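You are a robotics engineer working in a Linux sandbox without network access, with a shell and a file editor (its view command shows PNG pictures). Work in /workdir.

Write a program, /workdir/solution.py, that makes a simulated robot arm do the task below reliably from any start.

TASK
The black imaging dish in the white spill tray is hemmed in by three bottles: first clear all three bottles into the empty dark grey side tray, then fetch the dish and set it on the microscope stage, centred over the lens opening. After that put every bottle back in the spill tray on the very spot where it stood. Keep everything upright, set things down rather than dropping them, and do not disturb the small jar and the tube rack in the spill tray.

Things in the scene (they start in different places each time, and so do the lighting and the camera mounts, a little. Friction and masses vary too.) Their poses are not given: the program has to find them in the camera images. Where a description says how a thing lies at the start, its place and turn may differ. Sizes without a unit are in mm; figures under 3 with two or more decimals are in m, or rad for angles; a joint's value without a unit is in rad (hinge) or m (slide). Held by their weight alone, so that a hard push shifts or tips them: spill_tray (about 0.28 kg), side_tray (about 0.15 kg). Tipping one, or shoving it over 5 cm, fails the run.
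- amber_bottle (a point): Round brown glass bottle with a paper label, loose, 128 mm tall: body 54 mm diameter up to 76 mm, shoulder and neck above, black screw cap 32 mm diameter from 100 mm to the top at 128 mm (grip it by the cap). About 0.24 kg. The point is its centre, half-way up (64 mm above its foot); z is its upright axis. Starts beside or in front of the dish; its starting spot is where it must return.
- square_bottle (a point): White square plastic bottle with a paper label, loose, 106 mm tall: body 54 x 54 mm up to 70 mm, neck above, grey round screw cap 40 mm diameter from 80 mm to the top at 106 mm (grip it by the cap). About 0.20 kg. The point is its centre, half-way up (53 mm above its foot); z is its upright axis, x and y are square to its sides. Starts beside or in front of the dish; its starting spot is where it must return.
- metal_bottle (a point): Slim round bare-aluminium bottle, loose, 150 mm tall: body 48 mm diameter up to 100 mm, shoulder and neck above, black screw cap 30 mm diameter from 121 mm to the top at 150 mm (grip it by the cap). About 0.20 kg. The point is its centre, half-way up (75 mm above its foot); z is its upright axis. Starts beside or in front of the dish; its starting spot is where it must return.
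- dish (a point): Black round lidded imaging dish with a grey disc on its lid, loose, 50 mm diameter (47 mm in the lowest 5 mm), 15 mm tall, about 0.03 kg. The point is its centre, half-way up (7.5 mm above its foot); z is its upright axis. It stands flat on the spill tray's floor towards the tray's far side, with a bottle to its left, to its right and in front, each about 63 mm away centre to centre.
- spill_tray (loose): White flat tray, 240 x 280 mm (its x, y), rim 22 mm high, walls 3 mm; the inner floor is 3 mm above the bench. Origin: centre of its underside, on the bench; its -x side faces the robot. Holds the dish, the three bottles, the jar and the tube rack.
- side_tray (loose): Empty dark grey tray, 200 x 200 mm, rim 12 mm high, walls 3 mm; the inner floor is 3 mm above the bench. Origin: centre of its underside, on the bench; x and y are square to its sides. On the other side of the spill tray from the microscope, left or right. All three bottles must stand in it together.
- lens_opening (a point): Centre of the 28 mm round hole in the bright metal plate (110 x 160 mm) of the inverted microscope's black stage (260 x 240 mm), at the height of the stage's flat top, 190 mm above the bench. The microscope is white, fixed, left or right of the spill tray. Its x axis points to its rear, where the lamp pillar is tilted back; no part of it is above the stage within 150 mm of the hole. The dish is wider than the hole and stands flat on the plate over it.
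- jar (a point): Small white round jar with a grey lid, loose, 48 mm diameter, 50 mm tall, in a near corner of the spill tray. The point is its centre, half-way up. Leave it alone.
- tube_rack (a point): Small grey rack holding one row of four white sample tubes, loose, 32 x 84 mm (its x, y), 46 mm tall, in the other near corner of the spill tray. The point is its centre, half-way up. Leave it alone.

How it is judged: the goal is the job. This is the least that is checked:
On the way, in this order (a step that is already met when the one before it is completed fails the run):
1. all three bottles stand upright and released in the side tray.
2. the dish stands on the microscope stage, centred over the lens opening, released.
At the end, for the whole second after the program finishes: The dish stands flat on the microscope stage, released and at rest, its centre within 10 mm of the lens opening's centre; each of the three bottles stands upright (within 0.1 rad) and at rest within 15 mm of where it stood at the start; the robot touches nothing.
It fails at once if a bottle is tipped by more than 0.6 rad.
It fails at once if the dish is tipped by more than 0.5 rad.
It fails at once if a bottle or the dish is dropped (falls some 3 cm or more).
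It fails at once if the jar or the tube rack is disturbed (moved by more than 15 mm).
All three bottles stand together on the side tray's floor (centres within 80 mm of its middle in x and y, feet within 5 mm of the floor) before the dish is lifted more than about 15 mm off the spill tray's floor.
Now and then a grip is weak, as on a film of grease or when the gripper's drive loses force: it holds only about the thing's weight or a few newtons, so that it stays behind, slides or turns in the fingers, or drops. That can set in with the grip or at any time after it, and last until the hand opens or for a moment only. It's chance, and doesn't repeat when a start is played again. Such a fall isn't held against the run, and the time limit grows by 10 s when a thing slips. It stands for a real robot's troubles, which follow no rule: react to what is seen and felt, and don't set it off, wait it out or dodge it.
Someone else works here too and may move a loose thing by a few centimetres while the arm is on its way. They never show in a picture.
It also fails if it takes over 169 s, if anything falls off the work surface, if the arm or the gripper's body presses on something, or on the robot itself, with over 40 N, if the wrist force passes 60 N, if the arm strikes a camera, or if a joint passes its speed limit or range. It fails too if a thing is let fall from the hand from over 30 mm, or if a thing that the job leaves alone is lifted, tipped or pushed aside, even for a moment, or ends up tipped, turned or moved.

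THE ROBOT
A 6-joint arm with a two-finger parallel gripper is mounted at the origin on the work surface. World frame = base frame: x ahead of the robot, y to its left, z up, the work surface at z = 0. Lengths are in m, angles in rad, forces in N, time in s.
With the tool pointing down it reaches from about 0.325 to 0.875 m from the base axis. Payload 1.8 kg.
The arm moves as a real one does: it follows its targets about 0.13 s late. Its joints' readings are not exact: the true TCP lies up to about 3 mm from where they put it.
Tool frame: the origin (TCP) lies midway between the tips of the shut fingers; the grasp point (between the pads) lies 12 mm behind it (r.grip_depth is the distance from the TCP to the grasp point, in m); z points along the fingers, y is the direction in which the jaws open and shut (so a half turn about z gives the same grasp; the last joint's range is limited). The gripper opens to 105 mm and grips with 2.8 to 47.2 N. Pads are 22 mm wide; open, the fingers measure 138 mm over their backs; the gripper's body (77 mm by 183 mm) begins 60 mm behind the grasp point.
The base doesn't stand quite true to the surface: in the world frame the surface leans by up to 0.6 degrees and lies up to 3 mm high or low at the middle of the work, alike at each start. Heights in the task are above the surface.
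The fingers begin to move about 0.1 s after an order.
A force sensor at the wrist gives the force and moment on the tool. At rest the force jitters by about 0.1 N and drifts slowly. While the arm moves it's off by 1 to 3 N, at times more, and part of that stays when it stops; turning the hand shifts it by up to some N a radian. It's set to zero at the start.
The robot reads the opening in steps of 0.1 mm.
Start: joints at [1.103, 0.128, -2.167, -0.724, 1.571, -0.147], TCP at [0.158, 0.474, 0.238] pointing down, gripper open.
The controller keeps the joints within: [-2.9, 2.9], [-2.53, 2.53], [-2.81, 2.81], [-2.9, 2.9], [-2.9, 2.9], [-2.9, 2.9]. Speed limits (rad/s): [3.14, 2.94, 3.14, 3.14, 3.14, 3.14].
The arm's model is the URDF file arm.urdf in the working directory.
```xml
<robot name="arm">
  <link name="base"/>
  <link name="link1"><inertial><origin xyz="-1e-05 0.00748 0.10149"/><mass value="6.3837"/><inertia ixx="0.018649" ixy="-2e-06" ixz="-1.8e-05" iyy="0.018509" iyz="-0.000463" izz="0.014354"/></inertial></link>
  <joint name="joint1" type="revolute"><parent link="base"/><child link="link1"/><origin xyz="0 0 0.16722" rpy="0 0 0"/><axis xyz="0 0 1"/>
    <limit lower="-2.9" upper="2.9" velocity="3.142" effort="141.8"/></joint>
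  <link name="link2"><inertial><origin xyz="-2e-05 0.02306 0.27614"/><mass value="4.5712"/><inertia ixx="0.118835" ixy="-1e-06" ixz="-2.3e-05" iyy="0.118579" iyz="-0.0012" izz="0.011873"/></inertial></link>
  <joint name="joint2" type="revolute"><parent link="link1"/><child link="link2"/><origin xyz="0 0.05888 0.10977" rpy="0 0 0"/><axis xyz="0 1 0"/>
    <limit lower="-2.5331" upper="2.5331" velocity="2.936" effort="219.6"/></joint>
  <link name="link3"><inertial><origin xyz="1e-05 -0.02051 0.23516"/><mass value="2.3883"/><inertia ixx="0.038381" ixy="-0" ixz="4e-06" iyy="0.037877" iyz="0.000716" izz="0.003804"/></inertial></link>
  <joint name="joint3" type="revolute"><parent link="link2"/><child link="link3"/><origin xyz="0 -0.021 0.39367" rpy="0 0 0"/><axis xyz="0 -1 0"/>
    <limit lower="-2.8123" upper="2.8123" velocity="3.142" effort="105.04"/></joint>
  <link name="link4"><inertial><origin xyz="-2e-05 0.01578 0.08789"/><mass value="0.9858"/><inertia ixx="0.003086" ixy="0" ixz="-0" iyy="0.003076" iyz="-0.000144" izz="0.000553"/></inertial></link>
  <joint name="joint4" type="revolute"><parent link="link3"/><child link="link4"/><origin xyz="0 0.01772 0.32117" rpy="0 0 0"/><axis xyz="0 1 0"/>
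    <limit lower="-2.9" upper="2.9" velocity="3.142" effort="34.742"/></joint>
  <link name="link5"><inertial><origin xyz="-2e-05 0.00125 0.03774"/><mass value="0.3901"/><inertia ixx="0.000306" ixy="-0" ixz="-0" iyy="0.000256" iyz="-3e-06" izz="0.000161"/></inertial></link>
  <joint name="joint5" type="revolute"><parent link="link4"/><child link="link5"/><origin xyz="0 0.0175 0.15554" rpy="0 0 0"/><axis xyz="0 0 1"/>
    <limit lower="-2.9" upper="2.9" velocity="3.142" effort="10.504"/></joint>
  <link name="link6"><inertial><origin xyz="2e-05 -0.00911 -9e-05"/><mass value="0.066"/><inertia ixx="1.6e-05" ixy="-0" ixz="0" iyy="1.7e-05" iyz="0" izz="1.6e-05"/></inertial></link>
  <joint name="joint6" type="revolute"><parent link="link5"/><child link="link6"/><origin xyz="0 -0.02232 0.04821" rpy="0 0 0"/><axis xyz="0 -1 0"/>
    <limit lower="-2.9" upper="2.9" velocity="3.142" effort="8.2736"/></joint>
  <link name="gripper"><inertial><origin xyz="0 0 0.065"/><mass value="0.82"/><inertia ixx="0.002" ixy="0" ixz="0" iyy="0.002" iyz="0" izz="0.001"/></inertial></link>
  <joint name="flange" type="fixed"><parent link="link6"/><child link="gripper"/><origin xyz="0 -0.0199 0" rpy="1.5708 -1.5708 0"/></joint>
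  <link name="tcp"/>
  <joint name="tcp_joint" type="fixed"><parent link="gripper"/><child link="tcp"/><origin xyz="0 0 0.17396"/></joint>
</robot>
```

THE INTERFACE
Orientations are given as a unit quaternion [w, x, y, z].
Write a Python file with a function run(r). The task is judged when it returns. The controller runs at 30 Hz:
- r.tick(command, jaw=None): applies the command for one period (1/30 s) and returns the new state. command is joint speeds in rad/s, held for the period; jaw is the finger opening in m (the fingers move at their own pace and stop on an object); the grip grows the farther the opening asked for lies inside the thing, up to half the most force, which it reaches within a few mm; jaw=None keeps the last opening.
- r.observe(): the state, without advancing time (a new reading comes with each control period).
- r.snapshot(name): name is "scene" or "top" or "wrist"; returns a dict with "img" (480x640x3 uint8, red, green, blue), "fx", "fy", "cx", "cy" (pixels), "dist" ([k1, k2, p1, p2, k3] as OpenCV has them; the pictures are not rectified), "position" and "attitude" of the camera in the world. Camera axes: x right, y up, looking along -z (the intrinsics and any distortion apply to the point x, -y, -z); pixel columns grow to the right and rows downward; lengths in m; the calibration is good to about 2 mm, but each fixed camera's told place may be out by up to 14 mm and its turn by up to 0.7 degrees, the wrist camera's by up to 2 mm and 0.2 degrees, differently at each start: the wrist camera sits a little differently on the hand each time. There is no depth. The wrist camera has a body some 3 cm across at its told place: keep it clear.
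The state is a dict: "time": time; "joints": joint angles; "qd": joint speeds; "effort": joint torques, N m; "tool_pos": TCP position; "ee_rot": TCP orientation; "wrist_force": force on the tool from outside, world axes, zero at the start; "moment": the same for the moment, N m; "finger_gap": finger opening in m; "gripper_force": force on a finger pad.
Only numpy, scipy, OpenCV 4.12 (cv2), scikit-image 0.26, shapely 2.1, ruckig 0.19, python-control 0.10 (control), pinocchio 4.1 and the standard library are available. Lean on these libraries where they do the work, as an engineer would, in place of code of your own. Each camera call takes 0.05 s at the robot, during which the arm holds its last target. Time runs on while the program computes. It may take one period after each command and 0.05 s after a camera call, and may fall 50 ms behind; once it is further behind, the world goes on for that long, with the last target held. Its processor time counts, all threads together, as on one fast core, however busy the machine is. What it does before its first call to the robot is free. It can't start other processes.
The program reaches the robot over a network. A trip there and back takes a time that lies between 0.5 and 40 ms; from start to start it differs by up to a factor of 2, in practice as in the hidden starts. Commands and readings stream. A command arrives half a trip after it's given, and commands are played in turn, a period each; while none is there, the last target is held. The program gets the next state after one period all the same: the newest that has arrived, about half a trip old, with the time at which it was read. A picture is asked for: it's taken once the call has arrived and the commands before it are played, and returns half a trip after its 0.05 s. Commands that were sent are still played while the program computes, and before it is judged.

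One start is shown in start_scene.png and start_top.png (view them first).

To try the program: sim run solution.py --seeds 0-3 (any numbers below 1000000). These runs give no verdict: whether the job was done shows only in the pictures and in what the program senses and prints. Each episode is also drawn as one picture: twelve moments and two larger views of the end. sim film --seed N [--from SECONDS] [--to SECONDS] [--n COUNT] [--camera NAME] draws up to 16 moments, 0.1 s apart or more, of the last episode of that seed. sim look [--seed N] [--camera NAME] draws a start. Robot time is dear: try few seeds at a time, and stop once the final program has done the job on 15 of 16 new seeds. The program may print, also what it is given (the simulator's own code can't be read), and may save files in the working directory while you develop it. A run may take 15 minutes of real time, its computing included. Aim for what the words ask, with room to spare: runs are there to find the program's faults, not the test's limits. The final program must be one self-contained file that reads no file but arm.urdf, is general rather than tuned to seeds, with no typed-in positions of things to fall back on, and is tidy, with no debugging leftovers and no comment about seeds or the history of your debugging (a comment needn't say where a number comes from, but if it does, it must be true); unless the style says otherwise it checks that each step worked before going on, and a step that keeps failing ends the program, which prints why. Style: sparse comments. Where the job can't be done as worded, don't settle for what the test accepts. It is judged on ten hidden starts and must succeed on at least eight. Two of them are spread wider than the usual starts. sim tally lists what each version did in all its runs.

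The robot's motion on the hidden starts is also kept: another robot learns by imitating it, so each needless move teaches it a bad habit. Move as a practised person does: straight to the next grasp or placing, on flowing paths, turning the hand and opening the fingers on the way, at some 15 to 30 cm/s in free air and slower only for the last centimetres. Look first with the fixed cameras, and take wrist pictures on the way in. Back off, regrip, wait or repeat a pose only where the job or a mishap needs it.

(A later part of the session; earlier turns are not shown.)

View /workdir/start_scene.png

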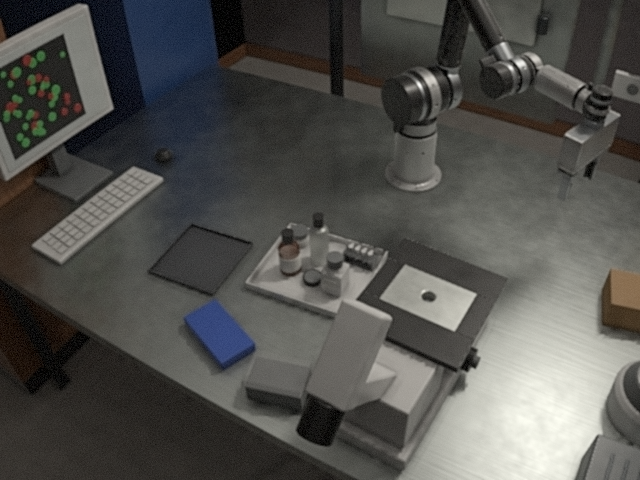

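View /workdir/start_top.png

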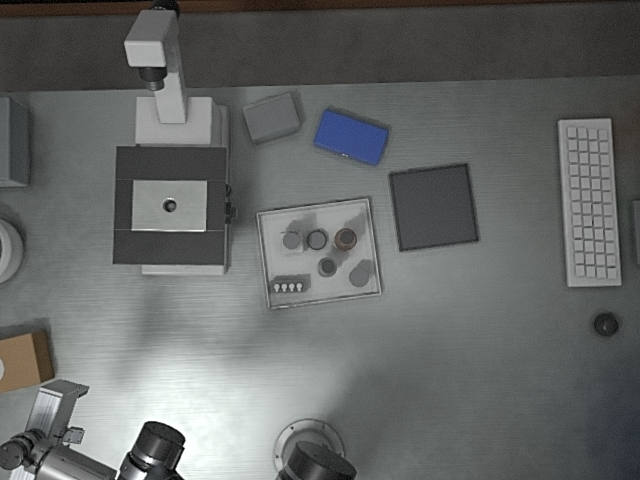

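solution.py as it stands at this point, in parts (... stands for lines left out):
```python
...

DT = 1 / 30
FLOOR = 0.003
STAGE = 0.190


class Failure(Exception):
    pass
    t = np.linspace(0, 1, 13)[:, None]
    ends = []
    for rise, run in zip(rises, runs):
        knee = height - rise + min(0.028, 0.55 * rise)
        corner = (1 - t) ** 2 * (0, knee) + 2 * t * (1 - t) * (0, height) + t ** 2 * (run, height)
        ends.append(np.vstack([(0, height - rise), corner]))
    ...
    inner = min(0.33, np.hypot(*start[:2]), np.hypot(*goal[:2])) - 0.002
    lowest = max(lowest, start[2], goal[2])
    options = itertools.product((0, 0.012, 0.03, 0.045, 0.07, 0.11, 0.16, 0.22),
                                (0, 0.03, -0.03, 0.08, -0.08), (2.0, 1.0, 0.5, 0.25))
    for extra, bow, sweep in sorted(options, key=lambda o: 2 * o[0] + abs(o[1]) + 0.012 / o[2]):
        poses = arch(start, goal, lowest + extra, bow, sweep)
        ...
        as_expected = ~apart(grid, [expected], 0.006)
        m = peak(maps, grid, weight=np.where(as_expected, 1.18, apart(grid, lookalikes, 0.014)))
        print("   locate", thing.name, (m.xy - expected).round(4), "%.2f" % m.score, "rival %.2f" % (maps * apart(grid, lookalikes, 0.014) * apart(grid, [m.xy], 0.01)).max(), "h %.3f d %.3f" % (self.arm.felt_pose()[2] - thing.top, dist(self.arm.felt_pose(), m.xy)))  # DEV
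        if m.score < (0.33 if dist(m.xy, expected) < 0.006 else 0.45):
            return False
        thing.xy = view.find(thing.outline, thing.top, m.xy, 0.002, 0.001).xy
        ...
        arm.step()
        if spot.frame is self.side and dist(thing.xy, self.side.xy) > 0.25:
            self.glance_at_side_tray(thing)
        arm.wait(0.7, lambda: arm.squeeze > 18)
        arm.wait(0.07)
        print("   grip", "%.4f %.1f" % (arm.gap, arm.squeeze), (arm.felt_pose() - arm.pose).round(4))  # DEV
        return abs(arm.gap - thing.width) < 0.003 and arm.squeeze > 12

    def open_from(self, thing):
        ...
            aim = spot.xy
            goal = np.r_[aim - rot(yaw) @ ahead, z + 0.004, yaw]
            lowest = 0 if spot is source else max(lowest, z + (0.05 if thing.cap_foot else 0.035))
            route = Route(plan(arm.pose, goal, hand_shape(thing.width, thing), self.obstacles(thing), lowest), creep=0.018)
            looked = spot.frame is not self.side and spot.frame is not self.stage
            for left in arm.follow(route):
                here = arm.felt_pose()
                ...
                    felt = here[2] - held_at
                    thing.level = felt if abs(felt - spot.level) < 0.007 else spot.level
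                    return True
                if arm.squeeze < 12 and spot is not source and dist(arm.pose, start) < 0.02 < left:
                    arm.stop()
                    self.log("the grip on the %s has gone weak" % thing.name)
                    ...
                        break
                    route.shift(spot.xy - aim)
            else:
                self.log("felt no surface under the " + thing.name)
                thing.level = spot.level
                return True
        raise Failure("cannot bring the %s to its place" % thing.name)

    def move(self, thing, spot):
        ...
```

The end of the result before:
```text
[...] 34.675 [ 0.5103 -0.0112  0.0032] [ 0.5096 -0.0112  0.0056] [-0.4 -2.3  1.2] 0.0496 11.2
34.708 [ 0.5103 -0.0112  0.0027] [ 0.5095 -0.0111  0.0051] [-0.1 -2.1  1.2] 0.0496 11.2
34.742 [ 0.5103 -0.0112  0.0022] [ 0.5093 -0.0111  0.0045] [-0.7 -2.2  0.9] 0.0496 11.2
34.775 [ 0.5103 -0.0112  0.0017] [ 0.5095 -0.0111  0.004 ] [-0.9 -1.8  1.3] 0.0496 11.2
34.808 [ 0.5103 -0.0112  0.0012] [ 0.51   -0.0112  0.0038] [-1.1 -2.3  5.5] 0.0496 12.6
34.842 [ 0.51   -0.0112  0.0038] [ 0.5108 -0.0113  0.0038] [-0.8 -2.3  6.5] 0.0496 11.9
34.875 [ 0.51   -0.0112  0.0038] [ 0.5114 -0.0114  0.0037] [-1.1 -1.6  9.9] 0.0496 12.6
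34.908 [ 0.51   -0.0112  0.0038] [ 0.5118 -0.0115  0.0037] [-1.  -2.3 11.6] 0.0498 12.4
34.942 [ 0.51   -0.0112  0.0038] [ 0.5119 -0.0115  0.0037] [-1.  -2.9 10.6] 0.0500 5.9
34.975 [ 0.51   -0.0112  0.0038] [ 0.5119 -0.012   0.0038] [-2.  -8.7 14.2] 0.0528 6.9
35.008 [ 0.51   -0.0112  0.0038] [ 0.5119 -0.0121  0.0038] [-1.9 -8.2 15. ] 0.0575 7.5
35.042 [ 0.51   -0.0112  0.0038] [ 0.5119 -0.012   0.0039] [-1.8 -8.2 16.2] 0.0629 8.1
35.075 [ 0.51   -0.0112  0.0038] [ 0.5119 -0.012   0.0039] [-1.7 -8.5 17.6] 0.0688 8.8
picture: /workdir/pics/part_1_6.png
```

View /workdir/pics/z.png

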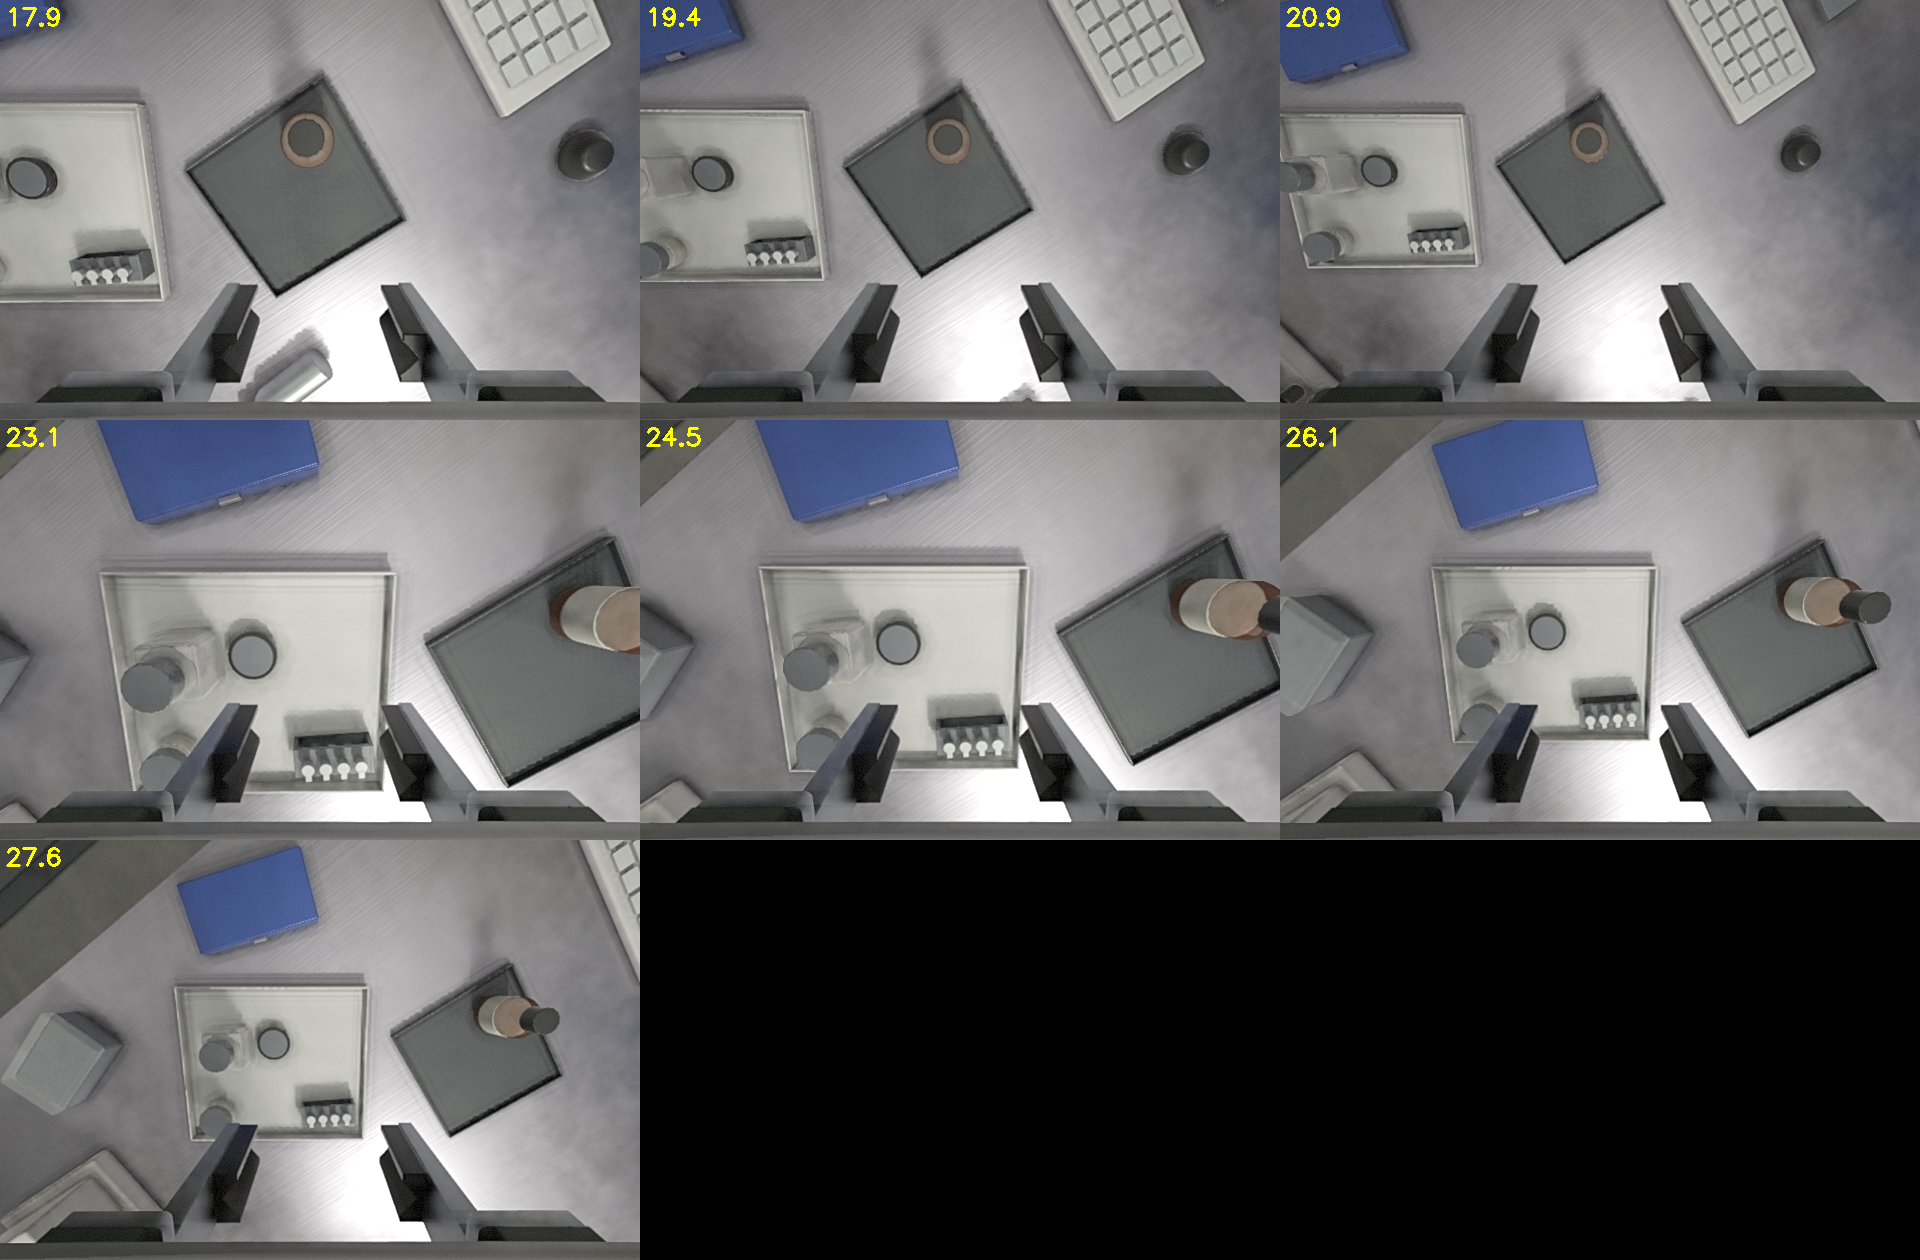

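```bash
cd /workdir; python - <<'E'
s=open('solution.py').read()
def rep(a,b):
    global s
    assert s.count(a)>=1,a
    s=s.replace(a,b)
rep("STAGE = 0.190\n","STAGE = 0.190\nFIRM = 19.0\n")
rep("arm.squeeze > 18)","arm.squeeze > FIRM)")
rep("arm.squeeze > 12","arm.squeeze > FIRM")
rep("arm.squeeze < 12 and spot is not source and dist(arm.pose, start) < 0.02 < left:","arm.squeeze < FIRM and spot is not source and 3 * dist(here, start) < dist(start, goal):")
rep('''            route = Route(plan(arm.pose, goal, hand_shape(thing.width, thing), self.obstacles(thing), lowest), creep=0.018)
''','''            path = plan(arm.pose, goal, hand_shape(thing.width, thing), self.obstacles(thing), lowest)
            route = Route(path, creep=0.004 if spot is source else 0.016)
''')
rep('''            else:
                self.log("felt no surface under the " + thing.name)
                thing.level = spot.level
''','''            else:
                if spot is not source:
                    self.log("felt no surface under the " + thing.name)
                thing.level = spot.level
''')
rep("knee = height - rise + min(0.028, 0.55 * rise)","knee = height - rise + max(min(0.028, 0.55 * rise), (1 - 2 * sweep) * rise)")
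rep("(2.0, 1.0, 0.5, 0.25))","(2.0, 1.0, 0.5, 0.25, 0.12))")
rep("(0.33 if dist(m.xy, expected) < 0.006 else 0.45)","(0.35 if dist(m.xy, expected) < 0.006 else 0.45 if reach < 0.1 else 0.53)")
open('solution.py','w').write(s)
E
cat > dev/t_plan.py <<'E'
import sys,time,pickle,io,contextlib
sys.path.insert(0,'.')
import solution as S
from solution import *
Q0=np.array([1.103,0.128,-2.167,-0.724,1.571,-0.147])
class R:
    def __init__(s):
        s.m=pin.buildModelFromUrdf('arm.urdf');s.d=s.m.createData();s.q=Q0.copy();s.t=0;s.gap=.105;s.job=None;s.held=None;s.qd=0;s.qmax=0;s.hist=deque([Q0.copy()]*4,maxlen=4);s.lift=0;s.turn=0
    def observe(s):
        pin.framesForwardKinematics(s.m,s.d,s.hist[0]);T=s.d.oMf[s.m.getFrameId('tcp')];p=T.translation.copy()
        f=np.zeros(3);h=s.held
        if h is not None:
            lev=STAGE if h is s.job.dish and s.job.stage.holds(p[:2],.13) else FLOOR
            f[2]=max(0,(lev+h.grip_height-.0005-p[2])*5000)
            if h is not s.job.dish: s.lift=max(s.lift,p[2]-h.grip_height)
        return dict(time=s.t,joints=s.q.copy(),tool_pos=p,ee_rot=Rotation.from_matrix(T.rotation).as_quat(scalar_first=True),wrist_force=f,finger_gap=s.gap,gripper_force=23.6*(h is not None))
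    def tick(s,c,jaw):
        s.q=s.q+c/30;s.hist.append(s.q);s.t+=1/30;s.qd=max(s.qd,abs(c).max());s.qmax=max(s.qmax,abs(s.q[3:]).max())
        if jaw is not None:
            t=min(s.job.things,key=lambda t:dist(t.xy,s.job.arm.pose)) if s.held is None else s.held
            if jaw<t.width and dist(t.xy,s.job.arm.pose)<.03 and s.job.arm.pose[2]<t.top or (s.held is not None and jaw<t.width): s.held=t;s.gap=t.width
            else: s.held=None;s.gap=jaw
        return s.observe()
    def snapshot(s,n): return None
S.WristCamera=lambda *a:type('C',(),{'view':lambda *a:None})()
class J(Job):
    def register(s,v):
        s.top_error=np.zeros(2)
        for t in s.things:t.home=s.spill.local(t.xy)
    def locate(s,*a):return True
    def track(s,*a):return True
    def glance_at_side_tray(s,*a):pass
    def survey(s,v):
        from shapely.geometry import Polygon
        box=lambda f,x0,x1,y:Polygon(f.world(np.array([(x0,-y),(x1,-y),(x1,y),(x0,y)])))
        u=rng.uniform
        while True:
            sg=rng.choice([-1,1]);s.spill=Frame(np.array([u(.42,.69),u(-.17,.17)]),u(-.75,.75))
            s.stage=Frame(np.array([u(.34,.64),sg*u(.22,.54)]),u(-.25,.25));s.side=Frame(np.array([u(.35,.68),-sg*u(.22,.54)]),u(-.25,.25))
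            a=box(s.spill,-.12,.12,.14)
            if a.distance(box(s.stage,-.17,.3,.135))>.01 and a.distance(box(s.side,-.1,.1,.1))>.02 and np.hypot(*s.side.xy)<.81:break
        k=rng.choice([-1,1]);jar=np.array([u(-.082,-.07),k*u(.082,.093)]);rack=np.array([u(-.082,-.07),-k*u(.083,.093)])
        s.jar=Frame(s.spill.world(jar));s.rack=Frame(s.spill.world(rack),s.spill.yaw)
        while True:
            d=np.array([u(.02,.06),u(-.005,.005)]);P=[d+rot(a+u(-.4,.4))@(u(.058,.095),0) for a in rng.permutation([np.pi/2,-np.pi/2,np.pi])]
            rad=[.027,.033,.024]
            if all(dist(p,jar)>r+.028 and Frame(rack).holds(p,(.016+r+.003,.042+r+.003))==False and (abs(p)<(.114-r,.134-r)).all() for p,r in zip(P,rad)) and all(dist(P[i],P[j])>rad[i]+rad[j]+.006 for i in range(3) for j in range(i)):break
        s.dish.xy=s.spill.world(d)
        for b,p in zip(s.bottles,P):b.xy=s.spill.world(p)
S.View=lambda *a:None
_p=S.plan;worst=[0];_b=S.best_yaw;costs=[]
def tp(*a):
    t=time.process_time();r=_p(*a);worst[0]=max(worst[0],time.process_time()-t);return r
def tb(xy,z,op,obs,w):
    y,c=_b(xy,z,op,obs,w)
    if sys._getframe(1).f_code.co_name!='cost':costs.append((clearance([np.r_[xy,z,y]],hand_shape(op),obs).min(),y))
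    return y,c
S.plan=tp;S.best_yaw=tb
out=[]
for seed in range(int(sys.argv[1]),int(sys.argv[2])):
    rng=np.random.default_rng(seed);r=R();j=J(r);r.job=j;worst[0]=0;costs.clear();b=io.StringIO();err=''
    with contextlib.redirect_stdout(b):
        try:j.run()
        except Failure as e:err=str(e)
    odd=[l for l in b.getvalue().split('\n') if ' s  ' in l and 'placed' not in l and 'done' not in l]
    c=np.array(costs);turn=abs(np.diff(c[:,1])).sum();out.append((r.t,worst[0],r.lift,c[:,0].min(),turn,r.qd,r.qmax))
    if err or odd or r.lift>.15 or c[:,0].min()<.006:print(seed,err,odd[:2],np.round(out[-1],3))
o=np.array(out);np.set_printoptions(suppress=True,precision=3);print('time plan lift clear turn qd qmax');print(np.percentile(o,[0,50,90,100],axis=0))
E
for i in 0 1 2 3; do OMP_NUM_THREADS=1 python dev/t_plan.py $((i*60)) $((i*60+60)) > o$i.txt 2>&1 & done; wait; cat o0.txt o1.txt o2.txt o3.txt
```

```text
0  [] [5.1533e+01 2.0000e-02 8.3000e-02 4.0000e-03 0.0000e+00 7.0900e-01
 1.5710e+00]
1  [] [4.960e+01 9.000e-03 6.500e-02 4.000e-03 4.360e-01 5.910e-01 1.571e+00]
2  [] [5.2933e+01 2.0000e-03 5.3000e-02 4.0000e-03 0.0000e+00 7.3200e-01
 1.5710e+00]
3  [] [5.4367e+01 1.8000e-02 8.3000e-02 4.0000e-03 4.3600e-01 8.9000e-01
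 1.5710e+00]
4  [] [5.2833e+01 1.8000e-02 8.3000e-02 4.0000e-03 0.0000e+00 7.1900e-01
 1.5710e+00]
5  [] [5.140e+01 3.700e-02 8.300e-02 4.000e-03 0.000e+00 1.395e+00 1.683e+00]
6  [] [5.6067e+01 2.6000e-02 9.8000e-02 4.0000e-03 0.0000e+00 7.9200e-01
 1.5710e+00]
7  [] [5.990e+01 5.500e-02 9.800e-02 4.000e-03 0.000e+00 6.900e-01 1.571e+00]
8  [] [4.8967e+01 2.5000e-02 9.8000e-02 4.0000e-03 0.0000e+00 9.8500e-01
 1.5710e+00]
9  [] [5.1067e+01 4.0000e-03 5.3000e-02 4.0000e-03 0.0000e+00 8.3400e-01
 1.5710e+00]
10  [] [5.740e+01 2.600e-02 9.800e-02 4.000e-03 0.000e+00 7.300e-01 1.571e+00]
11  [] [5.9167e+01 4.7000e-02 9.8000e-02 4.0000e-03 0.0000e+00 8.3900e-01
 1.6190e+00]
12  [] [5.6667e+01 2.3000e-02 8.3000e-02 4.0000e-03 0.0000e+00 6.2300e-01
 1.5710e+00]
13  [] [6.5167e+01 4.8000e-02 8.3000e-02 4.0000e-03 0.0000e+00 7.2900e-01
 1.5710e+00]
14  [] [5.1067e+01 1.4000e-02 8.3000e-02 4.0000e-03 0.0000e+00 7.4100e-01
 1.5710e+00]
15  [] [5.100e+01 2.700e-02 8.300e-02 4.000e-03 0.000e+00 7.060e-01 1.571e+00]
16  [] [5.0133e+01 4.0000e-03 5.3000e-02 4.0000e-03 0.0000e+00 7.9100e-01
 1.5830e+00]
17  [] [5.4767e+01 1.1000e-02 6.5000e-02 4.0000e-03 5.2400e-01 8.6500e-01
 1.5710e+00]
18  [] [4.850e+01 3.000e-03 6.500e-02 4.000e-03 1.750e-01 6.600e-01 1.571e+00]
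19  [] [5.520e+01 2.600e-02 8.300e-02 4.000e-03 0.000e+00 5.960e-01 1.571e+00]
20  [] [4.8167e+01 8.0000e-03 5.3000e-02 4.0000e-03 0.0000e+00 1.0020e+00
 1.5710e+00]
21  [] [5.880e+01 2.300e-02 9.800e-02 4.000e-03 0.000e+00 7.750e-01 1.571e+00]
22  [] [5.230e+01 6.000e-03 6.500e-02 4.000e-03 5.240e-01 8.630e-01 1.571e+00]
23  [] [6.2133e+01 2.1000e-02 8.3000e-02 4.0000e-03 0.0000e+00 7.1300e-01
 1.5710e+00]
24  [] [5.560e+01 3.800e-02 9.800e-02 4.000e-03 4.360e-01 9.770e-01 1.571e+00]
25  [] [4.9933e+01 2.1000e-02 8.3000e-02 4.0000e-03 8.7300e-01 9.2600e-01
 1.5710e+00]
26  [] [5.3733e+01 1.2000e-02 8.3000e-02 4.0000e-03 0.0000e+00 8.9800e-01
 1.5710e+00]
27  [] [5.5133e+01 3.8000e-02 9.8000e-02 4.0000e-03 0.0000e+00 1.0680e+00
 1.5710e+00]
28  [] [5.8067e+01 6.9000e-02 1.2300e-01 4.0000e-03 0.0000e+00 1.0470e+00
 1.5710e+00]
29  [] [4.7933e+01 1.1000e-02 8.3000e-02 4.0000e-03 0.0000e+00 6.9900e-01
 1.5710e+00]
30  [] [5.6833e+01 2.0000e-02 8.3000e-02 4.0000e-03 5.2400e-01 8.0600e-01
 1.5710e+00]
31  [] [6.0467e+01 1.9000e-02 8.3000e-02 4.0000e-03 4.3600e-01 8.2600e-01
 1.6440e+00]
32  [] [5.5733e+01 4.0000e-03 6.5000e-02 4.0000e-03 3.4900e-01 8.5100e-01
 1.5710e+00]
33  [] [4.930e+01 6.000e-03 6.500e-02 4.000e-03 4.360e-01 6.820e-01 1.594e+00]
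34  [] [5.550e+01 2.300e-02 5.300e-02 4.000e-03 0.000e+00 5.910e-01 1.571e+00]
35  [] [4.770e+01 6.000e-03 6.500e-02 4.000e-03 0.000e+00 9.270e-01 1.571e+00]
36  [] [5.1367e+01 5.2000e-02 8.3000e-02 4.0000e-03 1.2220e+00 1.0360e+00
 1.5710e+00]
37  [] [5.970e+01 3.900e-02 9.800e-02 4.000e-03 5.240e-01 6.280e-01 1.571e+00]
38  [] [4.6733e+01 1.8000e-02 8.3000e-02 4.0000e-03 0.0000e+00 1.0170e+00
 1.5710e+00]
39  [] [5.5733e+01 2.9000e-02 9.8000e-02 4.0000e-03 0.0000e+00 6.9900e-01
 1.5710e+00]
40  [] [6.020e+01 3.700e-02 8.300e-02 4.000e-03 0.000e+00 7.210e-01 1.571e+00]
41  [] [5.8667e+01 1.4000e-02 8.3000e-02 4.0000e-03 0.0000e+00 9.0600e-01
 1.5710e+00]
42  [] [6.1867e+01 2.1000e-02 8.3000e-02 4.0000e-03 1.7500e-01 8.1000e-01
 1.5710e+00]
43  [] [5.180e+01 3.500e-02 9.800e-02 4.000e-03 0.000e+00 9.990e-01 1.571e+00]
44  [] [5.430e+01 3.900e-02 9.800e-02 4.000e-03 6.110e-01 9.980e-01 1.571e+00]
45  [] [5.4567e+01 5.5000e-02 8.3000e-02 4.0000e-03 0.0000e+00 7.2800e-01
 1.5710e+00]
46  [] [4.8967e+01 2.0000e-03 5.3000e-02 4.0000e-03 1.2220e+00 9.8500e-01
 1.5860e+00]
47  [] [6.0367e+01 6.6000e-02 1.2300e-01 4.0000e-03 0.0000e+00 7.9700e-01
 1.5710e+00]
48  [] [5.5867e+01 1.8000e-02 8.3000e-02 4.0000e-03 1.7500e-01 7.7200e-01
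 1.5710e+00]
49  [] [5.3667e+01 1.4000e-02 8.3000e-02 4.0000e-03 6.1100e-01 9.9300e-01
 1.5710e+00]
50  [] [5.2333e+01 1.9000e-02 8.3000e-02 4.0000e-03 0.0000e+00 6.1200e-01
 1.5710e+00]
51  [] [5.7267e+01 4.4000e-02 9.8000e-02 4.0000e-03 4.3600e-01 1.1310e+00
 1.5710e+00]
52  [] [5.2167e+01 1.5000e-02 5.3000e-02 4.0000e-03 0.0000e+00 9.0200e-01
 1.5710e+00]
53  [] [5.660e+01 1.300e-02 8.300e-02 4.000e-03 0.000e+00 7.210e-01 1.571e+00]
54  [] [5.2733e+01 2.0000e-02 8.3000e-02 4.0000e-03 8.7000e-02 9.4200e-01
 1.5710e+00]
55  [] [5.180e+01 4.100e-02 9.800e-02 4.000e-03 6.980e-01 8.210e-01 1.571e+00]
56  [] [4.920e+01 2.600e-02 8.300e-02 4.000e-03 0.000e+00 1.335e+00 1.670e+00]
57  [] [5.0367e+01 5.0000e-03 5.3000e-02 4.0000e-03 0.0000e+00 7.3600e-01
 1.5710e+00]
58  [] [5.1933e+01 4.1000e-02 9.8000e-02 4.0000e-03 2.6200e-01 6.3000e-01
 1.5710e+00]
59  [] [4.950e+01 1.200e-02 6.500e-02 4.000e-03 0.000e+00 7.170e-01 1.571e+00]
time plan lift clear turn qd qmax
[[46.733  0.002  0.053  0.004  0.     0.591  1.571]
 [53.7    0.021  0.083  0.004  0.     0.801  1.571]
 [59.93   0.048  0.098  0.004  0.532  1.018  1.583]
 [65.167  0.069  0.123  0.004  1.222  1.395  1.683]]
60  [] [5.1467e+01 1.4000e-02 8.3000e-02 4.0000e-03 3.4900e-01 9.1900e-01
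 1.5710e+00]
61  [] [5.6233e+01 2.9000e-02 8.3000e-02 4.0000e-03 0.0000e+00 5.9700e-01
 1.5710e+00]
62  [] [5.2933e+01 1.3000e-02 8.3000e-02 4.0000e-03 8.7300e-01 9.7100e-01
 1.6540e+00]
63  [] [5.210e+01 1.700e-02 8.300e-02 4.000e-03 0.000e+00 1.502e+00 1.651e+00]
64  [] [5.8433e+01 4.2000e-02 8.3000e-02 4.0000e-03 0.0000e+00 9.0600e-01
 1.5710e+00]
65  [] [5.0467e+01 2.4000e-02 8.3000e-02 4.0000e-03 0.0000e+00 1.1200e+00
 1.5710e+00]
66  [] [5.370e+01 1.500e-02 8.300e-02 4.000e-03 0.000e+00 9.310e-01 1.571e+00]
67  [] [5.640e+01 7.000e-03 6.500e-02 4.000e-03 0.000e+00 9.270e-01 1.571e+00]
68  [] [5.220e+01 4.800e-02 8.300e-02 4.000e-03 0.000e+00 6.690e-01 1.571e+00]
69  [] [5.0833e+01 1.7000e-02 8.3000e-02 4.0000e-03 0.0000e+00 1.2340e+00
 1.7080e+00]
70  [] [5.7133e+01 4.2000e-02 9.8000e-02 4.0000e-03 0.0000e+00 6.9300e-01
 1.7730e+00]
71  [] [6.1133e+01 1.9000e-02 8.3000e-02 4.0000e-03 0.0000e+00 7.2600e-01
 1.5710e+00]
72  [] [5.1767e+01 4.4000e-02 9.8000e-02 4.0000e-03 0.0000e+00 6.2200e-01
 1.5710e+00]
73  [] [5.070e+01 1.600e-02 6.500e-02 4.000e-03 0.000e+00 1.103e+00 1.676e+00]
74  [] [5.3867e+01 4.0000e-03 6.5000e-02 4.0000e-03 8.7000e-02 8.9500e-01
 1.5710e+00]
75  [] [5.300e+01 2.200e-02 8.300e-02 4.000e-03 2.620e-01 9.210e-01 1.633e+00]
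76  [] [5.620e+01 4.400e-02 9.800e-02 4.000e-03 3.490e-01 8.080e-01 1.571e+00]
77  [] [5.7367e+01 2.0000e-02 8.3000e-02 4.0000e-03 0.0000e+00 1.0460e+00
 1.6600e+00]
78  [] [5.7033e+01 3.4000e-02 9.8000e-02 4.0000e-03 1.7500e-01 6.7500e-01
 1.6290e+00]
79  [] [5.8067e+01 3.4000e-02 6.5000e-02 4.0000e-03 2.6200e-01 8.7100e-01
 1.5710e+00]
80  [] [5.0367e+01 1.9000e-02 5.3000e-02 4.0000e-03 2.6200e-01 1.0720e+00
 1.5830e+00]
81  [] [5.400e+01 1.800e-02 8.300e-02 4.000e-03 1.750e-01 8.760e-01 1.571e+00]
82  [] [5.80e+01 3.20e-02 8.30e-02 4.00e-03 0.00e+00 9.08e-01 1.78e+00]
83  [] [5.5633e+01 6.5000e-02 5.3000e-02 4.0000e-03 0.0000e+00 7.2000e-01
 1.5710e+00]
84  [] [5.4667e+01 2.8000e-02 9.8000e-02 4.0000e-03 1.7500e-01 7.0600e-01
 1.6130e+00]
85  [] [6.040e+01 4.300e-02 9.800e-02 4.000e-03 0.000e+00 7.790e-01 1.571e+00]
86  [] [5.240e+01 4.100e-02 8.300e-02 4.000e-03 0.000e+00 1.127e+00 1.571e+00]
87  [] [5.1667e+01 1.8000e-02 8.3000e-02 4.0000e-03 0.0000e+00 6.3200e-01
 1.5710e+00]
88  [] [5.0233e+01 3.0000e-03 6.5000e-02 4.0000e-03 5.2400e-01 1.0520e+00
 1.5710e+00]
89  [] [5.2233e+01 1.4000e-02 8.3000e-02 4.0000e-03 0.0000e+00 5.5500e-01
 1.5710e+00]
90  [] [5.590e+01 3.400e-02 8.300e-02 4.000e-03 1.750e-01 9.280e-01 1.571e+00]
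91  [] [5.5267e+01 5.0000e-03 5.3000e-02 4.0000e-03 0.0000e+00 5.8700e-01
 1.5710e+00]
92  [] [5.6667e+01 4.7000e-02 9.8000e-02 4.0000e-03 0.0000e+00 1.3300e+00
 1.6240e+00]
93  [] [5.6867e+01 3.5000e-02 8.3000e-02 4.0000e-03 0.0000e+00 9.1400e-01
 1.5710e+00]
94  [] [4.820e+01 1.300e-02 6.500e-02 4.000e-03 0.000e+00 1.031e+00 1.571e+00]
95  [] [6.020e+01 2.000e-02 8.300e-02 4.000e-03 3.490e-01 8.190e-01 1.571e+00]
96  [] [5.9467e+01 1.9000e-02 8.3000e-02 4.0000e-03 8.7000e-02 9.3200e-01
 1.6020e+00]
97  [] [5.01e+01 9.00e-03 6.50e-02 4.00e-03 0.00e+00 6.69e-01 1.70e+00]
98  [] [5.6033e+01 3.3000e-02 9.8000e-02 4.0000e-03 5.2400e-01 1.1240e+00
 1.5710e+00]
99  [] [5.1767e+01 1.5000e-02 8.3000e-02 4.0000e-03 1.0470e+00 7.6500e-01
 1.9520e+00]
100  [] [4.9867e+01 2.0000e-03 5.3000e-02 4.0000e-03 0.0000e+00 8.3000e-01
 1.5710e+00]
101  [] [5.540e+01 1.900e-02 8.300e-02 4.000e-03 3.490e-01 8.660e-01 1.571e+00]
102  [] [5.4867e+01 2.1000e-02 8.3000e-02 4.0000e-03 0.0000e+00 8.7500e-01
 1.5710e+00]
103  [] [4.9867e+01 1.8000e-02 8.3000e-02 4.0000e-03 0.0000e+00 9.2300e-01
 1.5710e+00]
104  [] [5.2667e+01 5.9000e-02 1.2300e-01 4.0000e-03 0.0000e+00 8.4700e-01
 1.5710e+00]
105  [] [5.0067e+01 9.0000e-03 5.3000e-02 4.0000e-03 1.4840e+00 1.1200e+00
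 1.5940e+00]
106  [] [4.7933e+01 8.0000e-03 6.5000e-02 4.0000e-03 7.8500e-01 9.5100e-01
 1.5970e+00]
107  [] [5.4033e+01 3.9000e-02 9.8000e-02 4.0000e-03 0.0000e+00 9.5600e-01
 1.5710e+00]
108  [] [5.0933e+01 2.6000e-02 8.3000e-02 4.0000e-03 3.4900e-01 8.0900e-01
 1.5710e+00]
109  [] [6.3533e+01 2.4000e-02 8.3000e-02 4.0000e-03 8.7000e-02 7.3400e-01
 1.5710e+00]
110  [] [5.0233e+01 3.6000e-02 8.3000e-02 4.0000e-03 8.7000e-02 8.4800e-01
 1.5710e+00]
111  [] [5.1367e+01 2.6000e-02 8.3000e-02 4.0000e-03 0.0000e+00 8.2300e-01
 1.5710e+00]
112  [] [4.8867e+01 5.0000e-02 8.3000e-02 4.0000e-03 0.0000e+00 9.0600e-01
 1.5710e+00]
113  [] [5.120e+01 1.700e-02 8.300e-02 4.000e-03 8.700e-02 1.016e+00 1.571e+00]
114  [] [5.710e+01 1.200e-02 6.500e-02 4.000e-03 0.000e+00 9.090e-01 1.603e+00]
115  [] [5.2567e+01 1.2000e-02 8.3000e-02 4.0000e-03 0.0000e+00 9.4500e-01
 1.5710e+00]
116  [] [4.8567e+01 2.0000e-03 5.3000e-02 4.0000e-03 8.7000e-02 1.0510e+00
 1.5710e+00]
117  [] [6.3367e+01 7.2000e-02 1.2300e-01 4.0000e-03 0.0000e+00 8.8700e-01
 1.5710e+00]
118  [] [5.1633e+01 2.0000e-02 8.3000e-02 4.0000e-03 8.7000e-02 5.8700e-01
 1.5710e+00]
119  [] [5.270e+01 2.200e-02 8.300e-02 4.000e-03 5.240e-01 6.990e-01 1.707e+00]
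time plan lift clear turn qd qmax
[[47.933  0.002  0.053  0.004  0.     0.555  1.571]
 [52.967  0.02   0.083  0.004  0.     0.9    1.571]
 [58.537  0.044  0.098  0.004  0.524  1.12   1.679]
 [63.533  0.072  0.123  0.004  1.484  1.502  1.952]]
120  [] [6.0567e+01 6.0000e-03 6.5000e-02 4.0000e-03 4.3600e-01 8.8800e-01
 1.6050e+00]
121  [] [5.170e+01 1.600e-02 8.300e-02 4.000e-03 0.000e+00 6.590e-01 1.571e+00]
122  [] [5.6033e+01 7.0000e-03 6.5000e-02 4.0000e-03 0.0000e+00 7.3400e-01
 1.5710e+00]
123  [] [6.070e+01 3.200e-02 9.800e-02 4.000e-03 3.490e-01 1.141e+00 1.586e+00]
124  [] [5.8967e+01 3.1000e-02 8.3000e-02 4.0000e-03 6.1100e-01 7.1600e-01
 1.5710e+00]
125  [] [5.2167e+01 4.1000e-02 9.8000e-02 4.0000e-03 3.4900e-01 9.0700e-01
 1.5710e+00]
126  [] [4.920e+01 3.000e-03 6.500e-02 4.000e-03 1.750e-01 8.120e-01 1.571e+00]
127  [] [5.5333e+01 1.3000e-02 6.5000e-02 4.0000e-03 8.7000e-02 5.8800e-01
 1.5710e+00]
128  [] [5.0867e+01 7.0000e-03 5.3000e-02 4.0000e-03 0.0000e+00 9.0400e-01
 1.5710e+00]
129  [] [5.8533e+01 3.3000e-02 9.8000e-02 4.0000e-03 0.0000e+00 1.0310e+00
 1.5750e+00]
130  [] [5.1433e+01 4.0000e-03 6.5000e-02 4.0000e-03 5.2400e-01 9.6300e-01
 1.5710e+00]
131  [] [5.520e+01 3.300e-02 8.300e-02 4.000e-03 0.000e+00 7.410e-01 1.571e+00]
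132  [] [5.1267e+01 4.0000e-03 5.3000e-02 4.0000e-03 3.4900e-01 7.2600e-01
 1.5710e+00]
133  [] [5.0833e+01 6.0000e-03 6.5000e-02 4.0000e-03 5.2400e-01 8.9700e-01
 1.5710e+00]
134  [] [5.1233e+01 3.9000e-02 9.8000e-02 4.0000e-03 0.0000e+00 8.5600e-01
 1.5710e+00]
135  [] [4.9667e+01 5.0000e-03 6.5000e-02 4.0000e-03 0.0000e+00 8.8200e-01
 1.5710e+00]
136  [] [5.380e+01 5.500e-02 8.300e-02 4.000e-03 0.000e+00 7.100e-01 1.571e+00]
137  [] [4.830e+01 4.000e-02 9.800e-02 4.000e-03 0.000e+00 1.597e+00 1.571e+00]
138  [] [5.130e+01 2.800e-02 8.300e-02 4.000e-03 0.000e+00 9.330e-01 1.571e+00]
139  [] [5.050e+01 4.000e-03 6.500e-02 4.000e-03 5.240e-01 9.230e-01 1.571e+00]
140  [] [5.160e+01 4.600e-02 9.800e-02 4.000e-03 0.000e+00 9.460e-01 1.571e+00]
141  [] [6.4633e+01 7.5000e-02 9.8000e-02 4.0000e-03 0.0000e+00 9.4100e-01
 1.5710e+00]
142  [] [6.210e+01 7.000e-03 6.500e-02 4.000e-03 0.000e+00 9.260e-01 1.571e+00]
143  [] [5.7133e+01 1.8000e-02 8.3000e-02 4.0000e-03 1.7500e-01 7.5800e-01
 1.5710e+00]
144  [] [5.610e+01 1.900e-02 8.300e-02 4.000e-03 0.000e+00 6.910e-01 1.571e+00]
145  [] [5.370e+01 1.500e-02 8.300e-02 4.000e-03 0.000e+00 7.950e-01 1.571e+00]
146  [] [5.290e+01 1.700e-02 8.300e-02 4.000e-03 8.700e-02 5.990e-01 1.571e+00]
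147  [] [4.7767e+01 1.8000e-02 8.3000e-02 4.0000e-03 8.7000e-02 6.5000e-01
 1.5710e+00]
148  [] [5.210e+01 4.300e-02 9.800e-02 4.000e-03 4.360e-01 9.060e-01 1.651e+00]
149  [] [5.6133e+01 4.3000e-02 9.8000e-02 4.0000e-03 5.2400e-01 7.9900e-01
 1.5710e+00]
150  [] [5.7067e+01 3.1000e-02 9.8000e-02 4.0000e-03 0.0000e+00 7.8700e-01
 1.5710e+00]
151  [] [5.0567e+01 1.2000e-02 8.3000e-02 4.0000e-03 0.0000e+00 1.1830e+00
 1.5710e+00]
152  [] [5.4633e+01 4.0000e-02 9.8000e-02 4.0000e-03 0.0000e+00 1.1200e+00
 1.5710e+00]
153  [] [5.4867e+01 1.2000e-02 8.3000e-02 4.0000e-03 0.0000e+00 8.6200e-01
 1.5710e+00]
154  [] [5.31e+01 1.60e-02 8.30e-02 4.00e-03 0.00e+00 6.96e-01 1.70e+00]
155  [] [5.220e+01 1.500e-02 8.300e-02 4.000e-03 0.000e+00 5.690e-01 1.571e+00]
156  [] [5.7467e+01 2.0000e-02 8.3000e-02 4.0000e-03 0.0000e+00 1.2700e+00
 1.6990e+00]
157  [] [6.010e+01 2.300e-02 8.300e-02 4.000e-03 8.700e-02 7.300e-01 1.571e+00]
158  [] [5.3133e+01 3.9000e-02 9.8000e-02 4.0000e-03 0.0000e+00 8.9300e-01
 1.5710e+00]
159  [] [5.0633e+01 3.0000e-03 6.5000e-02 4.0000e-03 0.0000e+00 1.0070e+00
 1.5710e+00]
160  [] [5.2633e+01 1.7000e-02 8.3000e-02 4.0000e-03 0.0000e+00 8.0200e-01
 1.5710e+00]
161  [] [5.0367e+01 2.1000e-02 8.3000e-02 4.0000e-03 0.0000e+00 7.1300e-01
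 1.5710e+00]
162  [] [5.5967e+01 2.4000e-02 8.3000e-02 4.0000e-03 0.0000e+00 1.0860e+00
 1.5710e+00]
163  [] [4.9567e+01 1.3000e-02 8.3000e-02 4.0000e-03 4.3600e-01 9.7700e-01
 1.6700e+00]
164  [] [5.2967e+01 1.8000e-02 8.3000e-02 4.0000e-03 0.0000e+00 1.0110e+00
 1.5710e+00]
165  [] [5.430e+01 8.000e-03 5.300e-02 4.000e-03 1.750e-01 9.010e-01 1.602e+00]
166  [] [5.1533e+01 9.0000e-03 6.5000e-02 4.0000e-03 0.0000e+00 7.8300e-01
 1.5710e+00]
167  [] [4.960e+01 3.600e-02 9.800e-02 4.000e-03 4.360e-01 7.330e-01 1.571e+00]
168  [] [5.770e+01 1.800e-02 8.300e-02 4.000e-03 5.240e-01 7.550e-01 1.821e+00]
169  [] [5.4233e+01 1.8000e-02 8.3000e-02 4.0000e-03 2.6200e-01 6.6500e-01
 1.5710e+00]
170  [] [6.430e+01 6.300e-02 1.230e-01 4.000e-03 0.000e+00 8.060e-01 1.708e+00]
171  [] [5.8933e+01 5.8000e-02 8.3000e-02 4.0000e-03 0.0000e+00 7.3300e-01
 1.5710e+00]
172  [] [5.7967e+01 3.0000e-03 5.3000e-02 4.0000e-03 3.4900e-01 9.8700e-01
 1.7430e+00]
173  [] [5.5633e+01 1.8000e-02 8.3000e-02 4.0000e-03 0.0000e+00 7.8700e-01
 1.5710e+00]
174  [] [5.1833e+01 2.5000e-02 8.3000e-02 4.0000e-03 1.2220e+00 9.2000e-01
 1.5710e+00]
175  [] [6.2433e+01 2.8000e-02 9.8000e-02 4.0000e-03 0.0000e+00 8.3700e-01
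 1.7140e+00]
176  [] [5.130e+01 2.000e-03 5.300e-02 4.000e-03 0.000e+00 7.460e-01 1.571e+00]
177  [] [5.380e+01 1.900e-02 8.300e-02 4.000e-03 0.000e+00 1.405e+00 1.689e+00]
178  [] [5.050e+01 1.700e-02 8.300e-02 4.000e-03 1.750e-01 6.440e-01 1.571e+00]
179  [] [5.3233e+01 1.7000e-02 8.3000e-02 4.0000e-03 5.2400e-01 7.5100e-01
 1.5710e+00]
time plan lift clear turn qd qmax
[[47.767  0.002  0.053  0.004  0.     0.569  1.571]
 [53.183  0.018  0.083  0.004  0.     0.825  1.571]
 [60.147  0.043  0.098  0.004  0.524  1.089  1.69 ]
 [64.633  0.075  0.123  0.004  1.222  1.597  1.821]]
180  [] [5.2667e+01 1.5000e-02 8.3000e-02 4.0000e-03 6.1100e-01 1.0150e+00
 1.5710e+00]
181  [] [5.0367e+01 1.5000e-02 8.3000e-02 4.0000e-03 0.0000e+00 6.0900e-01
 1.5710e+00]
182  [] [5.3267e+01 8.0000e-03 6.5000e-02 4.0000e-03 8.7000e-02 7.3000e-01
 1.5710e+00]
183  [] [5.360e+01 6.000e-03 6.500e-02 4.000e-03 0.000e+00 6.490e-01 1.571e+00]
184  [] [5.0267e+01 6.2000e-02 1.2300e-01 4.0000e-03 0.0000e+00 8.9400e-01
 1.5710e+00]
185  [] [5.700e+01 5.000e-03 6.500e-02 4.000e-03 0.000e+00 8.400e-01 1.624e+00]
186  [] [5.000e+01 1.000e-02 6.500e-02 4.000e-03 0.000e+00 8.530e-01 1.571e+00]
187  [] [5.2767e+01 2.4000e-02 9.8000e-02 4.0000e-03 6.9800e-01 1.1450e+00
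 1.5710e+00]
188  [] [5.120e+01 5.300e-02 1.230e-01 4.000e-03 0.000e+00 8.150e-01 1.571e+00]
189  [] [5.3867e+01 2.3000e-02 5.3000e-02 4.0000e-03 8.7300e-01 7.2100e-01
 1.5710e+00]
190  [] [4.930e+01 3.500e-02 9.800e-02 4.000e-03 0.000e+00 1.203e+00 1.571e+00]
191  [] [5.240e+01 3.100e-02 9.800e-02 4.000e-03 4.360e-01 8.230e-01 1.571e+00]
192  [] [5.0233e+01 3.1000e-02 8.3000e-02 4.0000e-03 3.4900e-01 6.6100e-01
 1.5710e+00]
193  [] [4.9133e+01 1.3000e-02 8.3000e-02 4.0000e-03 1.2220e+00 8.9500e-01
 1.5710e+00]
194  [] [5.8533e+01 3.2000e-02 8.3000e-02 4.0000e-03 6.1100e-01 8.8200e-01
 1.6380e+00]
195  [] [4.820e+01 7.000e-03 6.500e-02 4.000e-03 2.620e-01 9.050e-01 1.571e+00]
196  [] [6.3433e+01 2.9000e-02 8.3000e-02 4.0000e-03 3.4900e-01 7.1200e-01
 1.6390e+00]
197  [] [5.410e+01 1.300e-02 8.300e-02 4.000e-03 3.490e-01 9.660e-01 1.571e+00]
198  [] [5.7367e+01 3.2000e-02 9.8000e-02 4.0000e-03 0.0000e+00 7.9600e-01
 1.5710e+00]
199  [] [5.840e+01 3.300e-02 8.300e-02 4.000e-03 1.750e-01 7.830e-01 1.571e+00]
200  [] [5.130e+01 1.800e-02 5.300e-02 4.000e-03 0.000e+00 8.770e-01 1.571e+00]
201  [] [5.6833e+01 2.2000e-02 5.3000e-02 4.0000e-03 8.7000e-02 6.3100e-01
 1.5710e+00]
202  [] [4.820e+01 4.000e-02 9.800e-02 4.000e-03 0.000e+00 1.104e+00 1.571e+00]
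203  [] [6.0967e+01 5.4000e-02 9.8000e-02 4.0000e-03 0.0000e+00 9.2600e-01
 1.5710e+00]
204  [] [5.2933e+01 2.8000e-02 8.3000e-02 4.0000e-03 0.0000e+00 8.6600e-01
 1.5710e+00]
205  [] [5.200e+01 1.800e-02 8.300e-02 4.000e-03 0.000e+00 7.680e-01 1.571e+00]
206  [] [5.960e+01 1.900e-02 8.300e-02 4.000e-03 0.000e+00 6.700e-01 1.571e+00]
207  [] [4.980e+01 3.200e-02 9.800e-02 4.000e-03 1.750e-01 8.740e-01 1.571e+00]
208  [] [5.3433e+01 2.0000e-03 5.3000e-02 4.0000e-03 8.7000e-02 5.6200e-01
 1.5710e+00]
209  [] [4.830e+01 1.300e-02 6.500e-02 4.000e-03 0.000e+00 5.670e-01 1.573e+00]
210  [] [5.8267e+01 1.8000e-02 8.3000e-02 4.0000e-03 5.2400e-01 7.1000e-01
 1.6980e+00]
211  [] [5.0633e+01 5.0000e-03 6.5000e-02 4.0000e-03 4.3600e-01 6.3200e-01
 1.6450e+00]
212  [] [4.9533e+01 3.0000e-02 8.3000e-02 4.0000e-03 0.0000e+00 7.5600e-01
 1.5710e+00]
213  [] [5.3433e+01 5.0000e-02 9.8000e-02 4.0000e-03 5.2400e-01 9.8700e-01
 1.5710e+00]
214  [] [5.4333e+01 1.7000e-02 8.3000e-02 4.0000e-03 0.0000e+00 7.3700e-01
 1.5710e+00]
215  [] [5.4867e+01 7.0000e-03 6.5000e-02 4.0000e-03 7.8500e-01 9.0200e-01
 1.5710e+00]
216  [] [5.1933e+01 1.1000e-02 8.3000e-02 4.0000e-03 0.0000e+00 8.2400e-01
 1.5710e+00]
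217  [] [6.1767e+01 2.0000e-02 8.3000e-02 4.0000e-03 0.0000e+00 9.4700e-01
 1.5710e+00]
218  [] [5.8133e+01 3.8000e-02 9.8000e-02 4.0000e-03 0.0000e+00 7.6900e-01
 1.5710e+00]
219  [] [5.1933e+01 4.2000e-02 9.8000e-02 4.0000e-03 0.0000e+00 1.1660e+00
 1.7160e+00]
220  [] [5.0133e+01 2.6000e-02 9.8000e-02 4.0000e-03 8.7000e-02 9.0300e-01
 1.5710e+00]
221  [] [5.610e+01 2.200e-02 8.300e-02 4.000e-03 0.000e+00 7.270e-01 1.571e+00]
222  [] [5.4467e+01 2.8000e-02 9.8000e-02 4.0000e-03 0.0000e+00 8.1400e-01
 1.5710e+00]
223  [] [6.0233e+01 6.0000e-03 6.5000e-02 4.0000e-03 0.0000e+00 7.6600e-01
 1.5710e+00]
224  [] [5.1833e+01 3.0000e-03 5.3000e-02 4.0000e-03 8.7000e-02 8.0800e-01
 1.5710e+00]
225  [] [5.660e+01 5.000e-03 6.500e-02 4.000e-03 0.000e+00 6.200e-01 1.571e+00]
226  [] [5.7367e+01 1.3000e-02 6.5000e-02 4.0000e-03 8.7000e-02 7.5900e-01
 1.5710e+00]
227  [] [5.9467e+01 2.5000e-02 8.3000e-02 4.0000e-03 5.2400e-01 8.1000e-01
 1.5710e+00]
228  [] [6.1667e+01 2.3000e-02 8.3000e-02 4.0000e-03 5.2400e-01 6.4000e-01
 1.5710e+00]
229  [] [5.8133e+01 1.9000e-02 8.3000e-02 4.0000e-03 0.0000e+00 6.8000e-01
 1.5710e+00]
230  [] [5.590e+01 4.400e-02 9.800e-02 4.000e-03 0.000e+00 7.940e-01 1.571e+00]
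231  [] [6.220e+01 3.600e-02 5.300e-02 4.000e-03 0.000e+00 6.430e-01 1.571e+00]
232  [] [5.4367e+01 6.3000e-02 1.2300e-01 4.0000e-03 0.0000e+00 1.0150e+00
 1.5710e+00]
233  [] [5.4367e+01 6.0000e-02 1.2300e-01 4.0000e-03 0.0000e+00 9.0200e-01
 1.5710e+00]
234  [] [5.5733e+01 1.7000e-02 8.3000e-02 4.0000e-03 8.7300e-01 8.5700e-01
 1.5710e+00]
235  [] [5.88e+01 5.20e-02 8.30e-02 4.00e-03 8.70e-02 7.15e-01 1.63e+00]
236  [] [5.1167e+01 1.3000e-02 8.3000e-02 4.0000e-03 1.7500e-01 7.2200e-01
 1.5710e+00]
237  [] [5.360e+01 3.600e-02 9.800e-02 4.000e-03 0.000e+00 1.217e+00 1.587e+00]
238  [] [5.6767e+01 1.0000e-02 8.3000e-02 4.0000e-03 0.0000e+00 7.3600e-01
 1.5720e+00]
239  [] [5.1133e+01 3.0000e-03 5.3000e-02 4.0000e-03 1.7500e-01 8.0000e-01
 1.5710e+00]
time plan lift clear turn qd qmax
[[48.2    0.002  0.053  0.004  0.     0.562  1.571]
 [53.733  0.022  0.083  0.004  0.     0.804  1.571]
 [59.663  0.05   0.098  0.004  0.611  1.015  1.625]
 [63.433  0.063  0.123  0.004  1.222  1.217  1.716]]
```

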